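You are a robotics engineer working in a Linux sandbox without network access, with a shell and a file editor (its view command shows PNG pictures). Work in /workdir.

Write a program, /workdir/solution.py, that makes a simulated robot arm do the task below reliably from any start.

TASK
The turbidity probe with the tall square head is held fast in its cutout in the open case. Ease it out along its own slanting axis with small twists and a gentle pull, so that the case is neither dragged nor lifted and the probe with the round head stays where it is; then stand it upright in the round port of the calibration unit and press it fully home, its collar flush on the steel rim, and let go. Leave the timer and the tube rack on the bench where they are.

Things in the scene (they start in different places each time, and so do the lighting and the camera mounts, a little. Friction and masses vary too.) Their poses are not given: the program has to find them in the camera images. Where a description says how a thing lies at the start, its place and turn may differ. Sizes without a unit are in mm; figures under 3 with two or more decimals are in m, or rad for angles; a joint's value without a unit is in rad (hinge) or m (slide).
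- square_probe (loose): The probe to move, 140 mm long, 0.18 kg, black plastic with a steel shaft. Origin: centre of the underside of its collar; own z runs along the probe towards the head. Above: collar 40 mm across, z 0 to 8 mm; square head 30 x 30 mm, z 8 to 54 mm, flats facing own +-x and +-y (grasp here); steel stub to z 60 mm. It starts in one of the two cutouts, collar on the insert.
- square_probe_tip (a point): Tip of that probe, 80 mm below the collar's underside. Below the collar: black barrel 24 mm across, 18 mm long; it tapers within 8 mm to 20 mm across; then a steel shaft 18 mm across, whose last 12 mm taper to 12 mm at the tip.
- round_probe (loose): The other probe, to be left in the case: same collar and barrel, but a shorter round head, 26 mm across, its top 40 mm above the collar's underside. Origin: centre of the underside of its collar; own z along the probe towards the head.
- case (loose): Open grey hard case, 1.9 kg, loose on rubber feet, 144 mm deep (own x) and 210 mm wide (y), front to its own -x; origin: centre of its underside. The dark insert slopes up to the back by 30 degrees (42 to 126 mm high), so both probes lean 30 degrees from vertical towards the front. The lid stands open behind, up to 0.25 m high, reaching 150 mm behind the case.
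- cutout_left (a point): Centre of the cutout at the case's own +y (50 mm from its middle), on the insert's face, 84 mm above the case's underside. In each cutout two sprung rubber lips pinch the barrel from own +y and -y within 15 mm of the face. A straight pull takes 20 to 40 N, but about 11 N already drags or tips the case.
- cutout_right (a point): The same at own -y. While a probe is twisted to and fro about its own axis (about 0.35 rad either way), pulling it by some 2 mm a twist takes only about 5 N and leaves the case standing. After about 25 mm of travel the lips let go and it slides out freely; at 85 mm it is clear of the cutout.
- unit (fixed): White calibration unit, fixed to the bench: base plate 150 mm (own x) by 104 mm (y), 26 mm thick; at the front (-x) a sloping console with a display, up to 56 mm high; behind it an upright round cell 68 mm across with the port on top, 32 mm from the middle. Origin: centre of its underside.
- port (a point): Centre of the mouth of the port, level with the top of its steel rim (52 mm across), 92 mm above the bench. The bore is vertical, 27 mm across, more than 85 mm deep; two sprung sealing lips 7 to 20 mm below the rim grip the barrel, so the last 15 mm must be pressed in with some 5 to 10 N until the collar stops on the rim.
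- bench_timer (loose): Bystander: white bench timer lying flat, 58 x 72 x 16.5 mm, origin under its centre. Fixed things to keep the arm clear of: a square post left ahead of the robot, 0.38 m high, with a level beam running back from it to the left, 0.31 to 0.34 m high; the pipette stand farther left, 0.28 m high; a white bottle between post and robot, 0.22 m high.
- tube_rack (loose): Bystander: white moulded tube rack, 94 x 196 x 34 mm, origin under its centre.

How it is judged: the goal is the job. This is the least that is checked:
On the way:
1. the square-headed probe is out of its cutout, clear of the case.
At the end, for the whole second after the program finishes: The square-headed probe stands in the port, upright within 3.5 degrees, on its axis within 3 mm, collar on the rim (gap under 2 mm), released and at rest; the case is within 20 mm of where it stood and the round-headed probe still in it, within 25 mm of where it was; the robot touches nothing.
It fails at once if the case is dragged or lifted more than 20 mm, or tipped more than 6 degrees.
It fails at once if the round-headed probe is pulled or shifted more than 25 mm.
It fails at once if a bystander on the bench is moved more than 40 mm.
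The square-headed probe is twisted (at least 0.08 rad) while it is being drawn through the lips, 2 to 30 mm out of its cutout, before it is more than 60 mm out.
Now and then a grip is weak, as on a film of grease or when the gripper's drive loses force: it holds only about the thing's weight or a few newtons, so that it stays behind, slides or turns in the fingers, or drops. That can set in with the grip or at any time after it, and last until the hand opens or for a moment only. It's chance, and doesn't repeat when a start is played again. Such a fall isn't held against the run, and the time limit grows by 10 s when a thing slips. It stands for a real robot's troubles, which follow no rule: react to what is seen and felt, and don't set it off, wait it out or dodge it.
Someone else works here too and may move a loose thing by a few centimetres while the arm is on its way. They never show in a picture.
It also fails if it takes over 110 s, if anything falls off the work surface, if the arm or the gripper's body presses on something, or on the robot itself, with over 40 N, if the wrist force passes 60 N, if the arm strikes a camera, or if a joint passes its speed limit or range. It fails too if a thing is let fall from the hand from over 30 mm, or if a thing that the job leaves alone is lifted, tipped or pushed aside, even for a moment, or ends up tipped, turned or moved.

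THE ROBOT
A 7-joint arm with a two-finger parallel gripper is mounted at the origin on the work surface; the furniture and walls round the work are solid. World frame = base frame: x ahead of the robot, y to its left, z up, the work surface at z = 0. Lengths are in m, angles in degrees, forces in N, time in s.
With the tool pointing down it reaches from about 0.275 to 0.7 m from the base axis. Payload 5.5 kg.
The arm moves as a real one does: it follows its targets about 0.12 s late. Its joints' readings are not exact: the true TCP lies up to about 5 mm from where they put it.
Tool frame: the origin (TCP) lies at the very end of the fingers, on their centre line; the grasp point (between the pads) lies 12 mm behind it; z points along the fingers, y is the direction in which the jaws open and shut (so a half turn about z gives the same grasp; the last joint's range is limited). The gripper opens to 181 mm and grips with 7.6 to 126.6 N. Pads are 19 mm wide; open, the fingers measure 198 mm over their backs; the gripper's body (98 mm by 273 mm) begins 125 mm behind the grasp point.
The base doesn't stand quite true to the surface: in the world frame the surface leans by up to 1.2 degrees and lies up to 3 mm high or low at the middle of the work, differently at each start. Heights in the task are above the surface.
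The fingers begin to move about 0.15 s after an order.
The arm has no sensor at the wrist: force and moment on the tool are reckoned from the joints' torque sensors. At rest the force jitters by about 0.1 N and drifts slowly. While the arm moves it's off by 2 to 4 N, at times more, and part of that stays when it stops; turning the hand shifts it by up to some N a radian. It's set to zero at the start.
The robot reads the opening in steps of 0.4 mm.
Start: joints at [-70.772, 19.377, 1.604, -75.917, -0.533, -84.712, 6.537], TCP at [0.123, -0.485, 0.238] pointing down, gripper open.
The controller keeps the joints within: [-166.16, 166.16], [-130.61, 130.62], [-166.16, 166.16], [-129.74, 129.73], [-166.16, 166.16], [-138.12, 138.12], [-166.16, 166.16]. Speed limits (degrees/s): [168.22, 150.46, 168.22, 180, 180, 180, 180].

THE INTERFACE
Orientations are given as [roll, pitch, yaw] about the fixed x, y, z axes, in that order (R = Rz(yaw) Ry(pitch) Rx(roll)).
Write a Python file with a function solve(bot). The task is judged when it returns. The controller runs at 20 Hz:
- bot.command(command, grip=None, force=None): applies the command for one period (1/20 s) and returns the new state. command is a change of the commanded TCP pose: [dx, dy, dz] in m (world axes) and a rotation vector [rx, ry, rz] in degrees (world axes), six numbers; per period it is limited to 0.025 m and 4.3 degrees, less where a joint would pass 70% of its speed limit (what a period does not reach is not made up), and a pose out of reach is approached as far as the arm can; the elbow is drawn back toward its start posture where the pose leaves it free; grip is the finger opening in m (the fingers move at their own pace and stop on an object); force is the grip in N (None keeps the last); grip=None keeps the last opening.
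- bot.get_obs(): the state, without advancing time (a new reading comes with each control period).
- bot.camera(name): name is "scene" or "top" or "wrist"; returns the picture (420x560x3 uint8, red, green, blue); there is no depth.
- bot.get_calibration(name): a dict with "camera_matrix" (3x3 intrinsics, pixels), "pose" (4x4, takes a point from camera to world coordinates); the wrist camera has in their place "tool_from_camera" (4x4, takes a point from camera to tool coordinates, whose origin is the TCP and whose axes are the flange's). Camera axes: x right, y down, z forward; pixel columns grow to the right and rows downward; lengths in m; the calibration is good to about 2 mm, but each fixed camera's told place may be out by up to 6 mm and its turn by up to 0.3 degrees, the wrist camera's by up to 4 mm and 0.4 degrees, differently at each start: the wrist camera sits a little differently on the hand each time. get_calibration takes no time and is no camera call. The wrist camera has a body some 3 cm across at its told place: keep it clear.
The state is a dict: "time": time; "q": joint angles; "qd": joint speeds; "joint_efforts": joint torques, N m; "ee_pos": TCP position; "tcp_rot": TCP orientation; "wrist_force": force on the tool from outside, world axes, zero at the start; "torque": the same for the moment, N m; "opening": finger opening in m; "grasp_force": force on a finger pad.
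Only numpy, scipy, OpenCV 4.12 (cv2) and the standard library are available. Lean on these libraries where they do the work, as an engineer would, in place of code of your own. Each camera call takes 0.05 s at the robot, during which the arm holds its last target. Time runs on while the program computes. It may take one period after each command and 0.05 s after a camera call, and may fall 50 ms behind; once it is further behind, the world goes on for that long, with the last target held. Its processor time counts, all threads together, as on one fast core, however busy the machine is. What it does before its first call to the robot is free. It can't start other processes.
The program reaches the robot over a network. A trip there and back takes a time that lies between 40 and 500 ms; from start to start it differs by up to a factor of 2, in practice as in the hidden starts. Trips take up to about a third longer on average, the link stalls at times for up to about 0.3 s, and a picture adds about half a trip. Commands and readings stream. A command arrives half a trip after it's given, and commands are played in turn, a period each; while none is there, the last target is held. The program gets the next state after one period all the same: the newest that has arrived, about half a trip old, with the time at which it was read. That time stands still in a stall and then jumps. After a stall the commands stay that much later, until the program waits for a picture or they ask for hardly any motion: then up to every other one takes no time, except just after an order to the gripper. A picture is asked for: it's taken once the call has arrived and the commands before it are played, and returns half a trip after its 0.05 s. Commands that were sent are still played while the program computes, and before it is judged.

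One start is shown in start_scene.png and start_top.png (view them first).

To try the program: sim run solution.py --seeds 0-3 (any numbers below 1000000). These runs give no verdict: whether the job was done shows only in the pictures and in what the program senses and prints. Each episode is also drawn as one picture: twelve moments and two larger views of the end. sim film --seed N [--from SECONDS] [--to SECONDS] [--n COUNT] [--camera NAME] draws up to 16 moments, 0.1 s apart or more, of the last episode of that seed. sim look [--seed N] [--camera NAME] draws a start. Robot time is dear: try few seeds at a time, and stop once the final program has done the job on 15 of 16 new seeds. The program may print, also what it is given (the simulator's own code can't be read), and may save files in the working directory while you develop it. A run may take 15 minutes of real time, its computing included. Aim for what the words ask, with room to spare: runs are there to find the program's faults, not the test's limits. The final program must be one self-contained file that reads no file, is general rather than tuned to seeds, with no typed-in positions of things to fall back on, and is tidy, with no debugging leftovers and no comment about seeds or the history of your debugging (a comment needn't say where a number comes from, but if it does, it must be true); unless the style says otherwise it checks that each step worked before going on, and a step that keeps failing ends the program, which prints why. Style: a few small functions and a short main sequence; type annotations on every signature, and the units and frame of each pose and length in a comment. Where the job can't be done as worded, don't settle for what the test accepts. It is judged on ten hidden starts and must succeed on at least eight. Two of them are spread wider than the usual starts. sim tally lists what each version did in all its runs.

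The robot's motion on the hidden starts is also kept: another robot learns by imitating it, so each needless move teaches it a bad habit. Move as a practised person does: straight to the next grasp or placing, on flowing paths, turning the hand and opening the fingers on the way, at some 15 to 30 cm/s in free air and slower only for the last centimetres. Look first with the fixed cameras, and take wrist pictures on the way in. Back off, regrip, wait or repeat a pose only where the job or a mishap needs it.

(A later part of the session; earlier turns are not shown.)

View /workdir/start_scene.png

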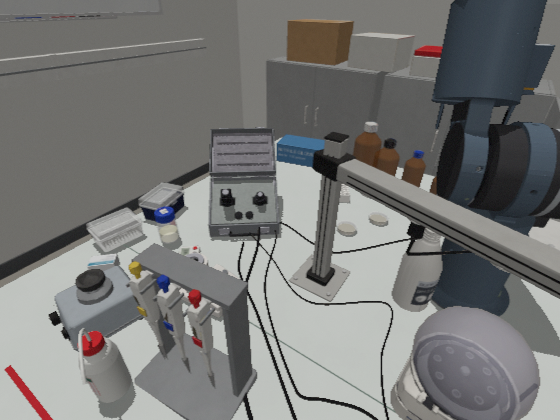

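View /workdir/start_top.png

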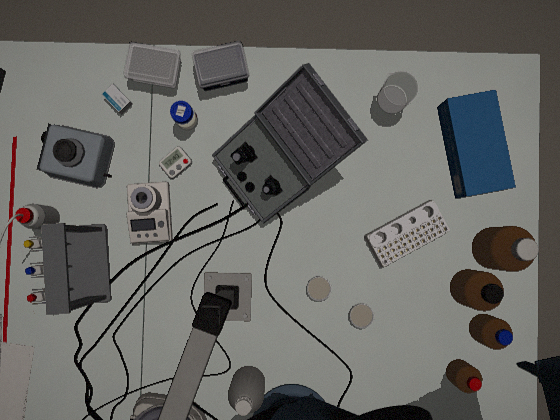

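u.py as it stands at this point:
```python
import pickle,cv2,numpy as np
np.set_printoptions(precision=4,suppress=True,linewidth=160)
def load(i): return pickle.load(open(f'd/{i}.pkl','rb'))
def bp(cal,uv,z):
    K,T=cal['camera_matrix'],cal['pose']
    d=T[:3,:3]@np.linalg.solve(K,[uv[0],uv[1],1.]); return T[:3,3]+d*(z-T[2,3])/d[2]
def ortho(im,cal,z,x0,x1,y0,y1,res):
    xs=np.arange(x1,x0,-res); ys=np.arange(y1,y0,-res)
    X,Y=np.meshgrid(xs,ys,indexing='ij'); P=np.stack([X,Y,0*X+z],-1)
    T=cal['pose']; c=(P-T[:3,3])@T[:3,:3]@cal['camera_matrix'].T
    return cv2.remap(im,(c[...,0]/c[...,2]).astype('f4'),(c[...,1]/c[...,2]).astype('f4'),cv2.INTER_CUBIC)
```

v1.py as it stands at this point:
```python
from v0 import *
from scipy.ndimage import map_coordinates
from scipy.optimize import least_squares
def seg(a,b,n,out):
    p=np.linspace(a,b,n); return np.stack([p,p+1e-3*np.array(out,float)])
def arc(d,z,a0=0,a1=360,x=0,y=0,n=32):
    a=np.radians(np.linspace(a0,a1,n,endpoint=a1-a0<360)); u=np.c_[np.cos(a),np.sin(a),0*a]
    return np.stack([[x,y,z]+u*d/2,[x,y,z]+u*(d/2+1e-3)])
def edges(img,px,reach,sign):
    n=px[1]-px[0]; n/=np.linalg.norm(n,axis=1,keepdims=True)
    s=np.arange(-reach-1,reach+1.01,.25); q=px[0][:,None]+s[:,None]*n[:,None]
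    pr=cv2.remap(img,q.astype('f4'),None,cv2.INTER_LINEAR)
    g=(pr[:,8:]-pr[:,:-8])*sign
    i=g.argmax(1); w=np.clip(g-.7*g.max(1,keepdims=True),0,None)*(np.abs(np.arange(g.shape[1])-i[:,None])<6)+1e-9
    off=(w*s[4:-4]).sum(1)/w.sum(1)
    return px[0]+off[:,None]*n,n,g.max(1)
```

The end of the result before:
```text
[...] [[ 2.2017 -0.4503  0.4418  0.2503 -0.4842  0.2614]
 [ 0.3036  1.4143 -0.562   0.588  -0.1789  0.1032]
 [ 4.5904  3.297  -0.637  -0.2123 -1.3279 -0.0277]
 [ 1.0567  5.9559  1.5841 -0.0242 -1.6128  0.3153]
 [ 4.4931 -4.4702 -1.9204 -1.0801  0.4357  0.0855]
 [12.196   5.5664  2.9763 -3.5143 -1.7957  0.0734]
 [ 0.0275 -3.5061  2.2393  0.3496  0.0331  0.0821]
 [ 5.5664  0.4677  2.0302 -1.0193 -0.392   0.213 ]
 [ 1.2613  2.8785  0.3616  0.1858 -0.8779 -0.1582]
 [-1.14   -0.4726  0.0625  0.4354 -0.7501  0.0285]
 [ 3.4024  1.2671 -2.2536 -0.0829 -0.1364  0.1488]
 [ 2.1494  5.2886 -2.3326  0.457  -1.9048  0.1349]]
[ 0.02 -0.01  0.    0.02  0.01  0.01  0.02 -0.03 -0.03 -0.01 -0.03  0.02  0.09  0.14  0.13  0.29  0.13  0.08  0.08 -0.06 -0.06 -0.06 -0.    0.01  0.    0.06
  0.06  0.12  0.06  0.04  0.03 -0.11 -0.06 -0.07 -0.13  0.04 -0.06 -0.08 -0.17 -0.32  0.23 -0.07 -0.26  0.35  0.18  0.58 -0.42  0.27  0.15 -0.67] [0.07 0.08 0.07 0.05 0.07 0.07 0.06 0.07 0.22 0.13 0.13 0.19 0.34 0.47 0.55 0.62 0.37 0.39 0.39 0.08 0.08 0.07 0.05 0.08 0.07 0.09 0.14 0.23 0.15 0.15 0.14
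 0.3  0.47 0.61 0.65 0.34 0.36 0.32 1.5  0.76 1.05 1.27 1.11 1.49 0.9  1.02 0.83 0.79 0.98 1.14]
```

```bash
cd /workdir; python3 - <<'E'
from u import *; from v1 import *
def model(g,op):
    w,zt,w2,w3=g; h=op/2
    E=[]
    for s in (1,-1):
        E+=[seg((w-.003,s*h,zt),(-w+.003,s*h,zt),8,(0,-s,0)),seg((-w,s*h,zt-.003),(-w,s*h,zt-.025),8,(-1,0,0)),seg((w2,s*(h+.0035),zt),(w2,s*(h+.006),zt),4,(1,0,0))]
    return np.concatenate(E,1)
g=np.array([.0093,0,.0101,0])
Vs=[]
for i in range(12):
    D=load(i); c=D['wrist_cal']; Vs.append(View(D['wrist'],c['camera_matrix'],c['tool_from_camera']))
T0=Vs[0].T.copy(); X=np.zeros((12,4)); op=.1807
def pj(i,x,M): Vs[i].T=frame(x[:3])@T0@frame(rv=(0,0,x[3])); return Vs[i].proj(M)
for reach in (12,6,3,2):
    ob=[edges(Vs[i].g,pj(i,X[i],model(g,op)),reach,1) for i in range(12)]
    def f(p):
        g=p[:4]; X=p[4:].reshape(12,4); M=model(g,op)[0]
        return np.concatenate([((pj(i,X[i],M)-ob[i][0])*ob[i][1]).sum(1) for i in range(12)]+[[(g[2]-g[0]-.0009)*1e4,g[1]*1e4,g[3]]])
    r=least_squares(f,np.r_[g,X.ravel()],loss='soft_l1',f_scale=.3,x_scale=1e-3); g=r.x[:4]; X=r.x[4:].reshape(12,4)
    print(g*1000,np.median(np.abs(r.fun)))
print(np.c_[X[:,:3]*1000,np.degrees(X[:,3:])],X.mean(0)*1000); print(r.fun[:480].reshape(12,40).mean(0).round(2), r.fun[:480].reshape(12,40).std(0).round(2))
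# stub / collar sizes
for e,sd in ((0,3),(1,2)):
    T,k,U,L,P=load('e%d'%e); s=1-2*k
    for j in (3,4):
        _,im,c,o=P[j]; H=frame(o['ee_pos']); H[:3,:3]=Rot.from_euler('xyz',o['tcp_rot'],degrees=True).as_matrix()
        v=View(im,c['camera_matrix'],H@frame(X[sd,:3])@T0@frame(rv=(0,0,X[sd,3]))); lg=np.log(v.g+20)
        sc,T1=match(v,case_model(s),T,.11,30); print(sc,(T1[:3,3]-T[:3,3])*1000)
        def M(p):
            E=[arc(p[4],.06,y=s*.05),arc(p[5],.04,y=-s*.05),arc(.04,.0,-30,30,y=s*.05,n=12),arc(.04,0,-30,30,y=-s*.05,n=12),seg((-.015,s*.05-.009,.054),(-.015,s*.05+.009,.054),8,(-1,0,0))]
            return move(T1@frame(p[:3],(0,0,p[3]))@INSERT,np.concatenate(E,1))
        sg=np.r_[[-1]*64,[1]*32][:,None]
        p=np.array([0,0,0,0,.018,.015])
        for reach in (5,3,2):
            q,n,w=edges(lg,v.proj(M(p)),reach,sg)
            r=least_squares(lambda p:((v.proj(M(p)[0])-q)*n).sum(1),p,loss='soft_l1',f_scale=.3,x_scale=1e-3); p=r.x
        print(p*1000,(T1@frame(p[:3]))[:3,3],r.fun[::3].round(1))
E
```

```text
[ 9.1243 -0.     10.0236  0.    ] 0.21668913546735247
[ 9.0397 -0.      9.9392  0.    ] 0.0899354246174133
[ 8.9883 -0.      9.8884  0.    ] 0.09260199079335958
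[ 8.9738 -0.      9.8742 -0.    ] 0.08466695479455717
[[ 2.6922 -2.89    1.6884  0.1867]
 [ 2.1585  0.502   1.0828  0.0852]
 [ 3.1981 -3.4187 -0.0585 -0.2549]
 [ 0.4259 -2.124   2.3643  0.0311]
 [-0.3898 -2.2704 -2.4481  0.1628]
 [-2.5762 -3.4573 -0.8634 -0.2122]
 [ 0.9236 -3.335   3.5377  0.096 ]
 [ 0.9552 -1.5163  1.6041  0.153 ]
 [ 1.4862 -1.5197  1.4509 -0.3035]
 [ 0.0441 -4.2101  1.5711 -0.0677]
 [ 2.5121  0.5755 -1.4636  0.1322]
 [ 3.4897 -4.3859 -0.8876 -0.2171]] [ 1.2433 -2.3375  0.6315 -0.303 ]
[-0.01  0.   -0.    0.01 -0.02  0.    0.03 -0.01  0.09 -0.13 -0.25 -0.12  0.29 -0.01 -0.31 -0.35 -0.12 -0.17 -0.19 -0.18 -0.02  0.02 -0.02 -0.   -0.   -0.02
  0.04 -0.    0.09  0.06  0.1   0.06  0.12  0.01  0.08  0.12  0.25  0.15  0.15  0.11] [0.09 0.04 0.06 0.03 0.06 0.04 0.06 0.08 0.12 0.16 0.09 0.18 0.11 0.15 0.13 0.18 0.12 0.11 0.09 0.09 0.07 0.06 0.05 0.06 0.06 0.06 0.05 0.1  0.1  0.1  0.1
 0.12 0.12 0.13 0.18 0.2  0.14 0.12 0.1  0.09]
0.772480309009552 [-1.5589 10.997  -0.    ]
[ 1.684   0.365  -4.0309 13.8927 17.9618 14.3152] [ 0.5647  0.0356 -0.004 ] [-0.9  0.   0.5  0.5  0.2 -0.2 -0.2 -0.3  0.2 -0.2 -0.6 -0.3  0.1  0.1  0.   0.   0.   0.3  0.7  0.5 -0.7 -0.8  0.9  0.9  0.7  0.1  1.   0.9  0.3 -0.7  1.1
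  1. ]
0.7066951990127563 [ 1.1767 10.8691 -0.    ]
[ 0.9759 -0.2019 -3.1378 14.011  18.1756 14.9359] [ 0.5665  0.0355 -0.0031] [-1.1  0.1  1.1  0.9  0.4 -0.2 -0.6 -0.2  0.3 -0.  -0.9  0.1  0.5 -0.1 -0.4 -0.4  0.5  1.2  1.  -0.5 -1.2 -0.8  1.4  1.3  0.8  0.4  1.5  1.1  0.1 -1.   1.1
  1.2]
0.5723367929458618 [-4.3147  6.053  -0.    ]
[ 3.4095 -1.0241 -8.3204 -0.1321 17.9421 14.5831] [ 0.5791  0.0397 -0.0083] [ 0.1 -0.3 -0.1  0.1 -0.1 -0.1  0.1  0.1  0.2 -0.2  0.2 -0.1 -0.4 -0.5  0.7  0.9  0.3  0.1 -0.2 -0.1 -0.2 -0.2  1.1  1.1  1.2  0.3  0.7  0.7  1.1  1.1  1.1
  1.1]
0.5409534573554993 [-1.9608  5.3283 -0.    ]
[ 2.9783 -0.9022 -7.5466 -4.2774 18.7005 15.3616] [ 0.5813  0.0394 -0.0075] [-0.9 -0.5  0.4  0.3 -0.1 -0.4 -0.3  0.2  0.8  0.6 -1.1 -0.6 -0.7  0.1  1.   1.6  0.7 -0.  -0.2 -0.1  0.2  0.1  1.5  1.5  1.4  0.4  0.9  0.9  1.5  1.7  0.7
  0.7]
```

```bash
cd /workdir; cat > solution.py <<'E'
"""Ease the square-headed probe out of its case and seat it in the calibration unit's port.

Lengths are in m, angles in rad, forces in N, times in s. A pose is a 4x4 matrix taking points from
a thing's own frame to the world frame, unless its comment names another parent frame.
"""
from dataclasses import dataclass
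from itertools import product
from typing import Any, Callable, Sequence

import cv2
import numpy as np
from scipy.interpolate import BPoly
from scipy.optimize import least_squares
from scipy.spatial.transform import Rotation

Array = np.ndarray
Vector = Sequence[float] | Array
Shape = list[tuple[Array, int]]  # convex parts, back to front: (corners in own frame, grey level)

cv2.setNumThreads(1)


class Failure(Exception):
    """A step did not work and cannot be repaired."""


# ---------------------------------------------------------------- geometry

def frame(shift: Vector = (0, 0, 0), turn: Vector = (0, 0, 0)) -> Array:
    """Pose from a translation and a rotation vector."""
    pose = np.eye(4)
    pose[:3, :3] = Rotation.from_rotvec(turn).as_matrix()
    pose[:3, 3] = shift
    return pose


def apply(pose: Array, points: Array) -> Array:
    """Points (..., 3) of the pose's own frame in its parent frame."""
    return points @ pose[:3, :3].T + pose[:3, 3]


def turn_between(start: Array, end: Array) -> Array:
    """Rotation vector, parent axes, that turns one pose into the other."""
    return Rotation.from_matrix(end[:3, :3] @ start[:3, :3].T).as_rotvec()


def ring(diameter: float, z: float, x: float = 0, y: float = 0) -> Array:
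    """Points round a level circle."""
    return arc(diameter, (x, y, z), 0, 3.0, 24)[0]


def oblong(length: float, width: float, z: float, x: float = 0, y: float = 0) -> Array:
    """Corners of a level rectangle, its length along x."""
    return np.array([(x + i * length / 2, y + j * width / 2, z) for i, j in product((1, -1), repeat=2)])


# An outline is a (2, n, 3) array: n edge points, and the same moved 1 mm to the edge's bright side.

def arc(diameter: float, centre: Vector, middle: float, half: float, count: int) -> Array:
    """Outline of a level arc about the direction `middle`, bright outside."""
    angles = middle + np.linspace(-half, half, count)
    outward = np.c_[np.cos(angles), np.sin(angles), np.zeros(count)]
    return np.stack([centre + outward * (diameter / 2 + step) for step in (0, 0.001)])


def line(start: Vector, end: Vector, bright: Vector, count: int) -> Array:
    """Outline of a straight edge; `bright` is the unit vector to its bright side."""
    points = np.linspace(start, end, count)
    return np.stack([points, points + 0.001 * np.array(bright)])


def inverted(outline: Array) -> Array:
    """The same outline with its bright and dark sides swapped."""
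    return np.stack([outline[0], 2 * outline[0] - outline[1]])


# ---------------------------------------------------------------- the things and the robot

INSERT = frame((0, 0, 0.084), (0, -np.pi / 6, 0))  # middle of the insert's face, case frame
CUTOUT_Y = 0.05         # cutouts lie at +- this y, insert frame
HEAD_WIDTH = 0.030
STUB_Z = 0.060          # top of the square probe, probe frame
TIP_Z = -0.080          # its tip, probe frame
PORT_HEIGHT = 0.092     # rim above the bench
LIPS_TRAVEL = 0.028     # along the probe: the cutout's lips have let go
CLEAR_TRAVEL = 0.095    # along the probe: its tip is clear of the cutout

FLIP = frame(turn=(np.pi, 0, 0))  # fingers towards -z, wrist camera on the +x side
GRASP_Z = 0.016         # TCP when grasping, probe frame
LOOK_Z = 0.105          # TCP for the picture on the way in, probe frame
OPENING = 0.066
GRIP_FORCE = 70.0
PERIOD = 0.05
SHOULDER = np.array([0, 0, 0.322])  # world frame
WRIST_TO_TCP = 0.456
MIN_WRIST_REACH = 0.415  # shoulder to wrist; any nearer and the elbow is folded to its limit
PORT_YAW = -1.5         # the hand's long side runs along the lane between post and pipette stand


def case_shape(side: int) -> Shape:
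    """The insert with both probes, case frame; the square one is at own +y if `side` is 1."""
    parts = [(oblong(0.13, 0.18, 0, 0), 110)]
    parts += [(ring(0.023, 0, -0.05, y), 20) for y in (0.016, -0.016)]
    for y in (CUTOUT_Y, -CUTOUT_Y):
        parts += [(np.r_[ring(0.04, 0, 0, y), ring(0.04, 0.008, 0, y)], 20), (oblong(0.024, 0.05, 0, 0, y), 20)]
    y = side * CUTOUT_Y
    parts += [(np.vstack([oblong(HEAD_WIDTH, HEAD_WIDTH, z, 0, y) for z in (0.008, 0.054)]), 20),
              (ring(0.018, STUB_Z, 0, y), 130),
              (np.vstack([ring(0.026, z, 0, -y) for z in (0.008, 0.034)]), 20),
              (ring(0.015, 0.04, 0, -y), 130)]
    return [(apply(INSERT, corners), grey) for corners, grey in parts]


def unit_shape() -> Shape:
    """The calibration unit; its frame's origin is on the bench under the port."""
    return [(oblong(0.14, 0.096, 0.04, -0.032), 180), (ring(0.068, 0.088), 190),
            (ring(0.052, PORT_HEIGHT), 140), (ring(0.027, PORT_HEIGHT), 50),
            (oblong(0.028, 0.058, 0.05, -0.06, 0.008), 45)]


def probe_outline() -> Array:
    """Edges of the square probe that the wrist camera sees from own +x, probe frame."""
    return np.hstack([inverted(arc(0.0178, (0, 0, STUB_Z), np.pi, 1.9, 28)),
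                      arc(0.04, (0, 0, 0.002), 0, 0.55, 14),
                      line((-0.015, -0.009, 0.051), (-0.015, 0.009, 0.051), (-1, 0, 0), 10)])


def pair_outline(side: int) -> Array:
    """Edges of both probes in their cutouts, frame of the square probe."""
    y = -2 * side * CUTOUT_Y
    return np.hstack([probe_outline(), arc(0.04, (0, y, 0.002), 0, 0.55, 14),
                      inverted(arc(0.0146, (0, y, 0.04), np.arctan2(y, -0.07), 1.9, 24))])


def finger_outline(opening: float) -> Array:
    """Edges of the fingertips, tool frame."""
    edges = []
    for side in (1, -1):
        y = side * opening / 2
        edges += [line((0.006, y, 0), (-0.006, y, 0), (0, -side, 0), 8),
                  line((-0.009, y, -0.003), (-0.009, y, -0.025), (-1, 0, 0), 8),
                  line((0.0099, y + side * 0.0035, 0), (0.0099, y + side * 0.006, 0), (1, 0, 0), 4)]
    return np.hstack(edges)


# ---------------------------------------------------------------- vision

@dataclass
class View:
    """A picture with the camera that took it."""
    image: Array   # log of the grey level, so that an edge is as strong in shadow as in light
    matrix: Array  # intrinsics, pixels
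    pose: Array    # camera pose

    def project(self, points: Array) -> Array:
        """Pixels of points (..., 3) given in the camera's parent frame."""
        rays = (points - self.pose[:3, 3]) @ self.pose[:3, :3] @ self.matrix.T
        return rays[..., :2] / rays[..., 2:]

    def point_at(self, pixel: Vector, z: float) -> Array:
        """The point at height z that is seen at a pixel."""
        ray = self.pose[:3, :3] @ np.linalg.solve(self.matrix, [*pixel, 1.0])
        return self.pose[:3, 3] + ray * (z - self.pose[2, 3]) / ray[2]

    def across(self, outline: Array, offsets: Array) -> tuple[Array, Array, Array]:
        """Pixels of an outline, its unit normals there, and the image at pixel offsets along them."""
        pixels, beside = self.project(outline).reshape(2, -1, 2)
        normals = (beside - pixels) / np.linalg.norm(beside - pixels, axis=1, keepdims=True)
        spots = pixels[:, None] + offsets[:, None] * normals[:, None]
        return pixels, normals, map_coordinates(self.image, [spots[..., 1], spots[..., 0]], order=1, mode="nearest")


def log_grey(picture: Array) -> Array:
    return np.log(cv2.cvtColor(picture, cv2.COLOR_RGB2GRAY).astype(np.float32) + 20)


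def match_shape(view: View, shape: Shape, guess: Array, reach: int, scale: float) -> tuple[float, Array]:
    """Slide a drawing of the shape over the scaled picture, up to `reach` pixels: correlation, pose."""
    parts = [view.project(apply(guess, corners)) * scale for corners, _ in shape]
    low = np.floor(np.vstack(parts).min(axis=0))
    size = (np.vstack(parts).max(axis=0) - low + 2).astype(int)
    fine = np.zeros(size[::-1] * 4, np.uint8)
    for pixels, (_, grey) in zip(parts, shape):
        cv2.fillConvexPoly(fine, cv2.convexHull(np.round((pixels - low) * 4 + 1.5).astype(np.int32)), grey)
    drawing, cover = (cv2.resize(layer.astype(np.float32), size, interpolation=cv2.INTER_AREA)
                      for layer in (fine, fine > 0))
    window = cv2.warpAffine(view.image, np.c_[np.eye(2), low - reach] / scale, size + 2 * reach,
                            flags=cv2.INTER_LINEAR | cv2.WARP_INVERSE_MAP, borderMode=cv2.BORDER_REFLECT)
    scores = cv2.matchTemplate(window, np.log(drawing + 20), cv2.TM_CCOEFF_NORMED, mask=np.float32(cover > 0.99))
    _, score, _, spot = cv2.minMaxLoc(np.nan_to_num(scores, posinf=0, neginf=0))
    middle = apply(guess, shape[-1][0].mean(axis=0))
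    found = view.point_at(view.project(middle) + (np.array(spot) - reach) / scale, middle[2])
    return score, frame(found - middle) @ guess


def find_shape(view: View, shape: Shape, guess: Array, yaws: Array, reach: int, scale: float) -> tuple[float, Array]:
    """Best match over turns of the guess about its own z: correlation, pose."""
    return max((match_shape(view, shape, guess @ frame(turn=(0, 0, yaw)), reach, scale) for yaw in yaws),
               key=lambda match: match[0])


def fit_outline(view: View, outline: Array, pose_of: Callable[[Array], Array], spread: Vector,
                starts: Array, signed: bool = True) -> tuple[float, Array]:
    """Fit a pose's parameters (zero, give or take `spread`) to the picture's edges.

    Refines the best of `starts`. Returns the share of the outline that lies on an edge, and the pose.
    """
    def steps(samples: Array, gap: int) -> Array:
        change = samples[:, gap:] - samples[:, :-gap]
        return change if signed else np.abs(change)

    trials = np.hstack([apply(pose_of(start), outline) for start in starts])
    contrast = steps(view.across(trials, np.array([-1.5, 1.5]))[2], 1)
    values = starts[np.tanh(contrast / 0.3).reshape(len(starts), -1).sum(axis=1).argmax()]
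    for reach in (3.0, 2.0, 1.5):
        offsets = np.arange(-reach - 1, reach + 1.1, 0.25)
        pixels, normals, samples = view.across(apply(pose_of(values), outline), offsets)
        change = steps(np.exp(samples), 8)
        weights = np.clip(change - 0.7 * change.max(axis=1, keepdims=True), 1e-9, None)
        edges = pixels + normals * (weights @ offsets[4:-4] / weights.sum(axis=1))[:, None]
        seen = steps(samples, 8).max(axis=1) > 0.04

        def misses(trial: Array) -> Array:
            gaps = ((view.project(apply(pose_of(trial), outline[0])) - edges) * normals).sum(axis=1)
            return np.r_[gaps * seen, 0.5 * trial / spread]

        fit = least_squares(misses, values, loss="soft_l1", f_scale=0.4, x_scale=spread, max_nfev=12)
        values = fit.x
    return float(np.mean(seen & (np.abs(fit.fun[:len(seen)]) < 0.8))), pose_of(values)


def grid(*axes: Vector) -> Array:
    """Every combination of the given values, one per row."""
    return np.array(list(product(*axes)), dtype=float)


def span(limit: float, step: float) -> Array:
    return np.arange(-limit, limit + step / 2, step)
E
sed -i 's/^from scipy.optimize/from scipy.ndimage import map_coordinates\nfrom scipy.optimize/' solution.py
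cp solution.py base.py
cat > rest.py <<'E'


# ---------------------------------------------------------------- the arm

class Arm:
    """The robot, with the TCP pose last commanded and the newest state."""

    def __init__(self, bot: Any) -> None:
        self.bot = bot
        self.state = bot.get_obs()
        self.target = self.pose
        self.mount = np.array(bot.get_calibration("wrist")["tool_from_camera"])  # camera, tool frame

    @property
    def pose(self) -> Array:
        """Measured TCP pose."""
        return frame(self.state["ee_pos"], Rotation.from_euler("xyz", self.state["tcp_rot"], True).as_rotvec())

    @property
    def force(self) -> Array:
        """Force on the tool, world axes."""
        return np.array(self.state["wrist_force"])

    def step(self, target: Array, grip: float | None = None) -> None:
        """Command a TCP pose for one period."""
        change = np.r_[target[:3, 3] - self.target[:3, 3], np.degrees(turn_between(self.target, target))]
        self.state = self.bot.command(change, grip=grip, force=GRIP_FORCE)
        self.target = target

    def hold(self, seconds: float, grip: float | None = None) -> None:
        for _ in range(round(seconds / PERIOD)):
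            self.step(self.target, grip)

    def move(self, goal: Array, speed: float, via: Sequence[Array] = (), grip: float | None = None) -> None:
        for pose in path(self.target, goal, speed, via):
            self.step(pose, grip)

    def look(self, camera: str = "wrist") -> View:
        """Take a picture; the camera's pose is in the world frame."""
        image = log_grey(self.bot.camera(camera))
        self.state = self.bot.get_obs()
        told = self.bot.get_calibration(camera)
        pose = self.pose @ self.mount if camera == "wrist" else np.array(told["pose"])
        return View(image, np.array(told["camera_matrix"]), pose)


def path(start: Array, goal: Array, speed: float, via: Sequence[Array] = ()) -> list[Array]:
    """TCP poses, one per period, along a Bezier curve with control points `via`, from rest to rest."""
    curve = BPoly(np.array([start[:3, 3], *via, goal[:3, 3]])[:, None], [0, 1])(np.linspace(0, 1, 60))
    length = np.r_[0, np.linalg.norm(np.diff(curve, axis=0), axis=1).cumsum()]
    turn = turn_between(start, goal)
    seconds = max(length[-1] / speed + 0.3, np.linalg.norm(turn) / 0.8)
    poses = []
    for time in np.linspace(0, 1, int(seconds / PERIOD) + 1)[1:]:
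        done = time * time * (3 - 2 * time)
        pose = frame(turn=turn * done) @ start
        pose[:3, 3] = [np.interp(done * length[-1], length, axis) for axis in curve.T]
        poses.append(pose)
    return poses


def calibrate_wrist(arm: Arm) -> None:
    view = arm.look()
    view.pose = arm.mount
    pivot = frame(arm.mount[:3, 3])
    share, error = fit_outline(view, finger_outline(arm.state["opening"]),
                               lambda p: frame(p[:3]) @ pivot @ frame(turn=p[3] * arm.mount[:3, 2]) @ np.linalg.inv(pivot),
                               (0.004, 0.004, 0.004, 0.007), grid(span(0.006, 0.001), span(0.006, 0.001), span(0.003, 0.003), [0]))
    print('cal', share, error[:3, 3])
    arm.mount = np.linalg.inv(error) @ arm.mount


def survey(view):
    middle = frame(view.point_at(view.matrix[:2, 2], 0))
    def find(shape):
        _, rough = find_shape(view, shape, middle, span(1.6, 0.2), 90, 0.5)
        return find_shape(view, shape, rough, span(0.16, 0.04), 6, 1.0)
    _, rough = find(case_shape(1))
    (score, case), side = max(((find_shape(view, case_shape(side), rough, span(0.09, 0.03), 4, 1.0), side) for side in (1, -1)), key=lambda m: m[0][0])
    s2, unit = find(unit_shape())
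    print('survey', score, s2, side)
    return case, side, apply(unit, np.array([0, 0, PORT_HEIGHT]))


def locate_probe(view, case, side):
    score, case = find_shape(view, case_shape(side), case, span(0.2, 0.1), 45, 0.5)
    probe = case @ INSERT @ frame((0, side * CUTOUT_Y, 0))
    share, probe = fit_outline(view, pair_outline(side), lambda p: probe @ frame(p[:3], p[3] * INSERT[2, :3]),
                               (0.01, 0.01, 0.01, 0.1), grid(span(0.003, 0.0015), span(0.003, 0.0015), span(0.012, 0.006), span(0.06, 0.03)))
    print('probe', score, share, probe[:3, 3])
    return probe


def solve(bot):
    np.set_printoptions(precision=4, suppress=True)
    arm = Arm(bot)
    case, side, port = survey(arm.look("top"))
    calibrate_wrist(arm)
    probe = case @ INSERT @ frame((0, side * CUTOUT_Y, 0))
    goal = probe @ frame((0, 0, LOOK_Z)) @ FLIP
    a, b = arm.target[:3, 3], goal[:3, 3]
    arm.move(goal, 0.26, [a + (b - a) / 3 + (0.08, -0.04, 0.12), b + (0.04, -0.12, 0.1)], grip=OPENING)
    arm.hold(0.15)
    probe = locate_probe(arm.look(), case, side)
    arm.move(probe @ frame((0, 0, GRASP_Z)) @ FLIP, 0.12)
    arm.hold(0.2)
    arm.look()
    arm.hold(1.0, 0.0)
    arm.look()
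    out = 0; last = 0
    for i in range(1, 16 * 14 + 1):
        ang = 0.35 * np.sin(i * np.pi / 16)
        out += abs(ang - last) * 0.002 / 0.7; last = ang
        arm.step(probe @ frame((0, 0, GRASP_Z + out), (0, 0, ang)) @ FLIP)
    arm.hold(.1)
    arm.look()
    arm.move(probe @ frame((0, 0, GRASP_Z + CLEAR_TRAVEL)) @ FLIP, 0.08)
    goal = frame(port + (0, 0, 0.025 - TIP_Z + GRASP_Z), (0, 0, PORT_YAW)) @ FLIP
    arm.move(goal, 0.18, [arm.target[:3, 3] + 0.09 * probe[:3, 2], goal[:3, 3] + (0, 0, 0.07)])
    arm.hold(.2)
    arm.look()
    arm.hold(.5)
    arm.look()
E
cat > wrap.py <<'E'


import pickle as _pk, os as _os, hashlib as _h
class _Log:
    def __init__(s,b): s.b=b; s.L=[]; s.P=[]; s.o0=b.get_obs()
    def get_obs(s): return s.b.get_obs()
    def get_calibration(s,n): return s.b.get_calibration(n)
    def camera(s,n):
        im=s.b.camera(n); s.P.append((n,im,s.b.get_calibration(n),s.b.get_obs(),len(s.L))); return im
    def command(s,c,grip=None,force=None):
        o=s.b.command(c,grip=grip,force=force); s.L.append((np.array(c),grip,o)); return o
_solve=solve
def solve(bot):
    l=_Log(bot)
    try: _solve(l)
    finally:
        n=_h.md5(l.P[0][1].tobytes()).hexdigest()[:6]; _pk.dump((l.o0,l.L,l.P),open(f'd/L{n}.pkl','wb')); print('LOG',n)
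E
cat > run.sh <<'E'
#!/bin/bash
# usage: run.sh seeds files...
s=$1; shift; cat "$@" wrap.py > dev.py; sim run dev.py --seeds $s | tee last.log
awk '/^seed [0-9]+:/{s=$2; sub(":","",s)} /LOG /{print "mv d/L"$2".pkl d/r"s".pkl"}' last.log | sh
E
chmod +x run.sh; ./run.sh 2-3 base.py rest.py
cat > lg.py <<'E'
from u import *; import sys
from base import frame,Rotation,turn_between
def ps(o): return frame(o['ee_pos'],Rotation.from_euler('xyz',o['tcp_rot'],True).as_rotvec())
def plot(seed,t0,t1,fn='p.png'):
    o0,L,P=load('r%d'%seed); T=ps(o0); R=[]
    for c,g,o in L:
        p=T[:3,3]+c[:3]; T=frame(turn=np.radians(c[3:]))@T; T[:3,3]=p; R.append((o['time'],T.copy(),o))
    R=[r for r in R if t0<=r[0]<=t1]; A=R[0][1]; t=np.array([r[0] for r in R])
    rows=[('pos cmd/meas xy mm',[np.r_[((r[1][:3,3]-A[:3,3])@A[:3,:3])[:2],((r[2]['ee_pos']-A[:3,3])@A[:3,:3])[:2]]*1e3 for r in R]),
      ('z mm',[[(r[1][:3,3]-A[:3,3])@A[:3,2]*1e3,(r[2]['ee_pos']-A[:3,3])@A[:3,2]*1e3] for r in R]),
      ('force',[r[2]['wrist_force']@A[:3,:3] for r in R]),('torque',[r[2]['torque']@A[:3,:3] for r in R]),
      ('open mm,grasp/2',[[r[2]['opening']*1e3,r[2]['grasp_force']/2] for r in R])]
    im=np.full((220*len(rows),1500,3),255,'u1'); C=[(0,0,255),(0,160,0),(255,0,0),(0,160,200)]
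    for k,(n,Y) in enumerate(rows):
        Y=np.array(Y); lo,hi=Y.min(),Y.max()+1e-9; X=60+(t-t[0])/(t[-1]-t[0])*1430
        for v in np.linspace(lo,hi,5):
            y=int(k*220+205-(v-lo)/(hi-lo)*190); cv2.line(im,(60,y),(1500,y),(220,)*3); cv2.putText(im,'%.2f'%v,(0,y),0,.45,(0,0,0))
        for j in range(Y.shape[1]): cv2.polylines(im,[np.c_[X,k*220+205-(Y[:,j]-lo)/(hi-lo)*190].astype('i4')],False,C[j],1,cv2.LINE_AA)
        cv2.putText(im,n,(70,k*220+14),0,.5,(0,0,0))
    for s in range(int(t[0])+1,int(t[-1])+1): cv2.putText(im,'|%d'%s,(int(60+(s-t[0])/(t[-1]-t[0])*1430),1098),0,.45,(0,0,0))
    cv2.imwrite(fn,im)
if __name__=='__main__': plot(int(sys.argv[1]),float(sys.argv[2]),float(sys.argv[3]),*sys.argv[4:])
E
python3 - <<'E'
from lg import *
ims=[]
for s in (2,3):
    P=load('r%d'%s)[2]; print([p[3]['time'] for p in P]); plot(s,P[3][3]['time'],P[5][3]['time']+1.4,'p%d.png'%s)
    ims.append(np.hstack([(255*(cv2.resize(P[i][1][140:310,195:365],None,fx=3,fy=3,interpolation=cv2.INTER_CUBIC)/255.)**.6).astype('u1') for i in (3,4,5,7)]))
cv2.imwrite('a.png',np.vstack(ims)[...,::-1])
E
```

View /workdir/a.png

View /workdir/p2.png

View /workdir/p3.png

```text
seed 2: ran (25.22 s, 0.35 s of it while the program computed)
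  peaks (forces smoothed over 0.04 s; joint_speed as a share of its limit): {'wrist_N': 18.45, 'joint_speed': 0.68}
  printed:
    survey 0.9047067165374756 0.6470170617103577 1
    cal 1.0 [-0.0033  0.0033  0.0002]
    probe 0.6567414402961731 0.9444444444444444 [0.6211 0.0679 0.0778]
    LOG f68450
seed 3: ran (24.84 s, 0.38 s of it while the program computed)
  peaks (forces smoothed over 0.04 s; joint_speed as a share of its limit): {'wrist_N': 13.29, 'joint_speed': 0.4}
  printed:
    survey 0.9202786684036255 0.7244535684585571 -1
    cal 1.0 [-0.0005  0.0021 -0.0022]
    probe 0.7428648471832275 0.9444444444444444 [ 0.5309 -0.0086  0.0759]
    LOG 3c5e0e
seed 2 drawn, picture: /workdir/pics/film_18_2.png
seed 3 drawn, picture: /workdir/pics/film_18_3.png
2 run
[0.2, 0.7917, 4.6667, 6.325, 7.6417, 19.4083, 23.0167, 23.8417]
[0.2, 0.7917, 4.15, 5.7583, 7.0333, 18.7167, 22.6667, 23.4667]
```

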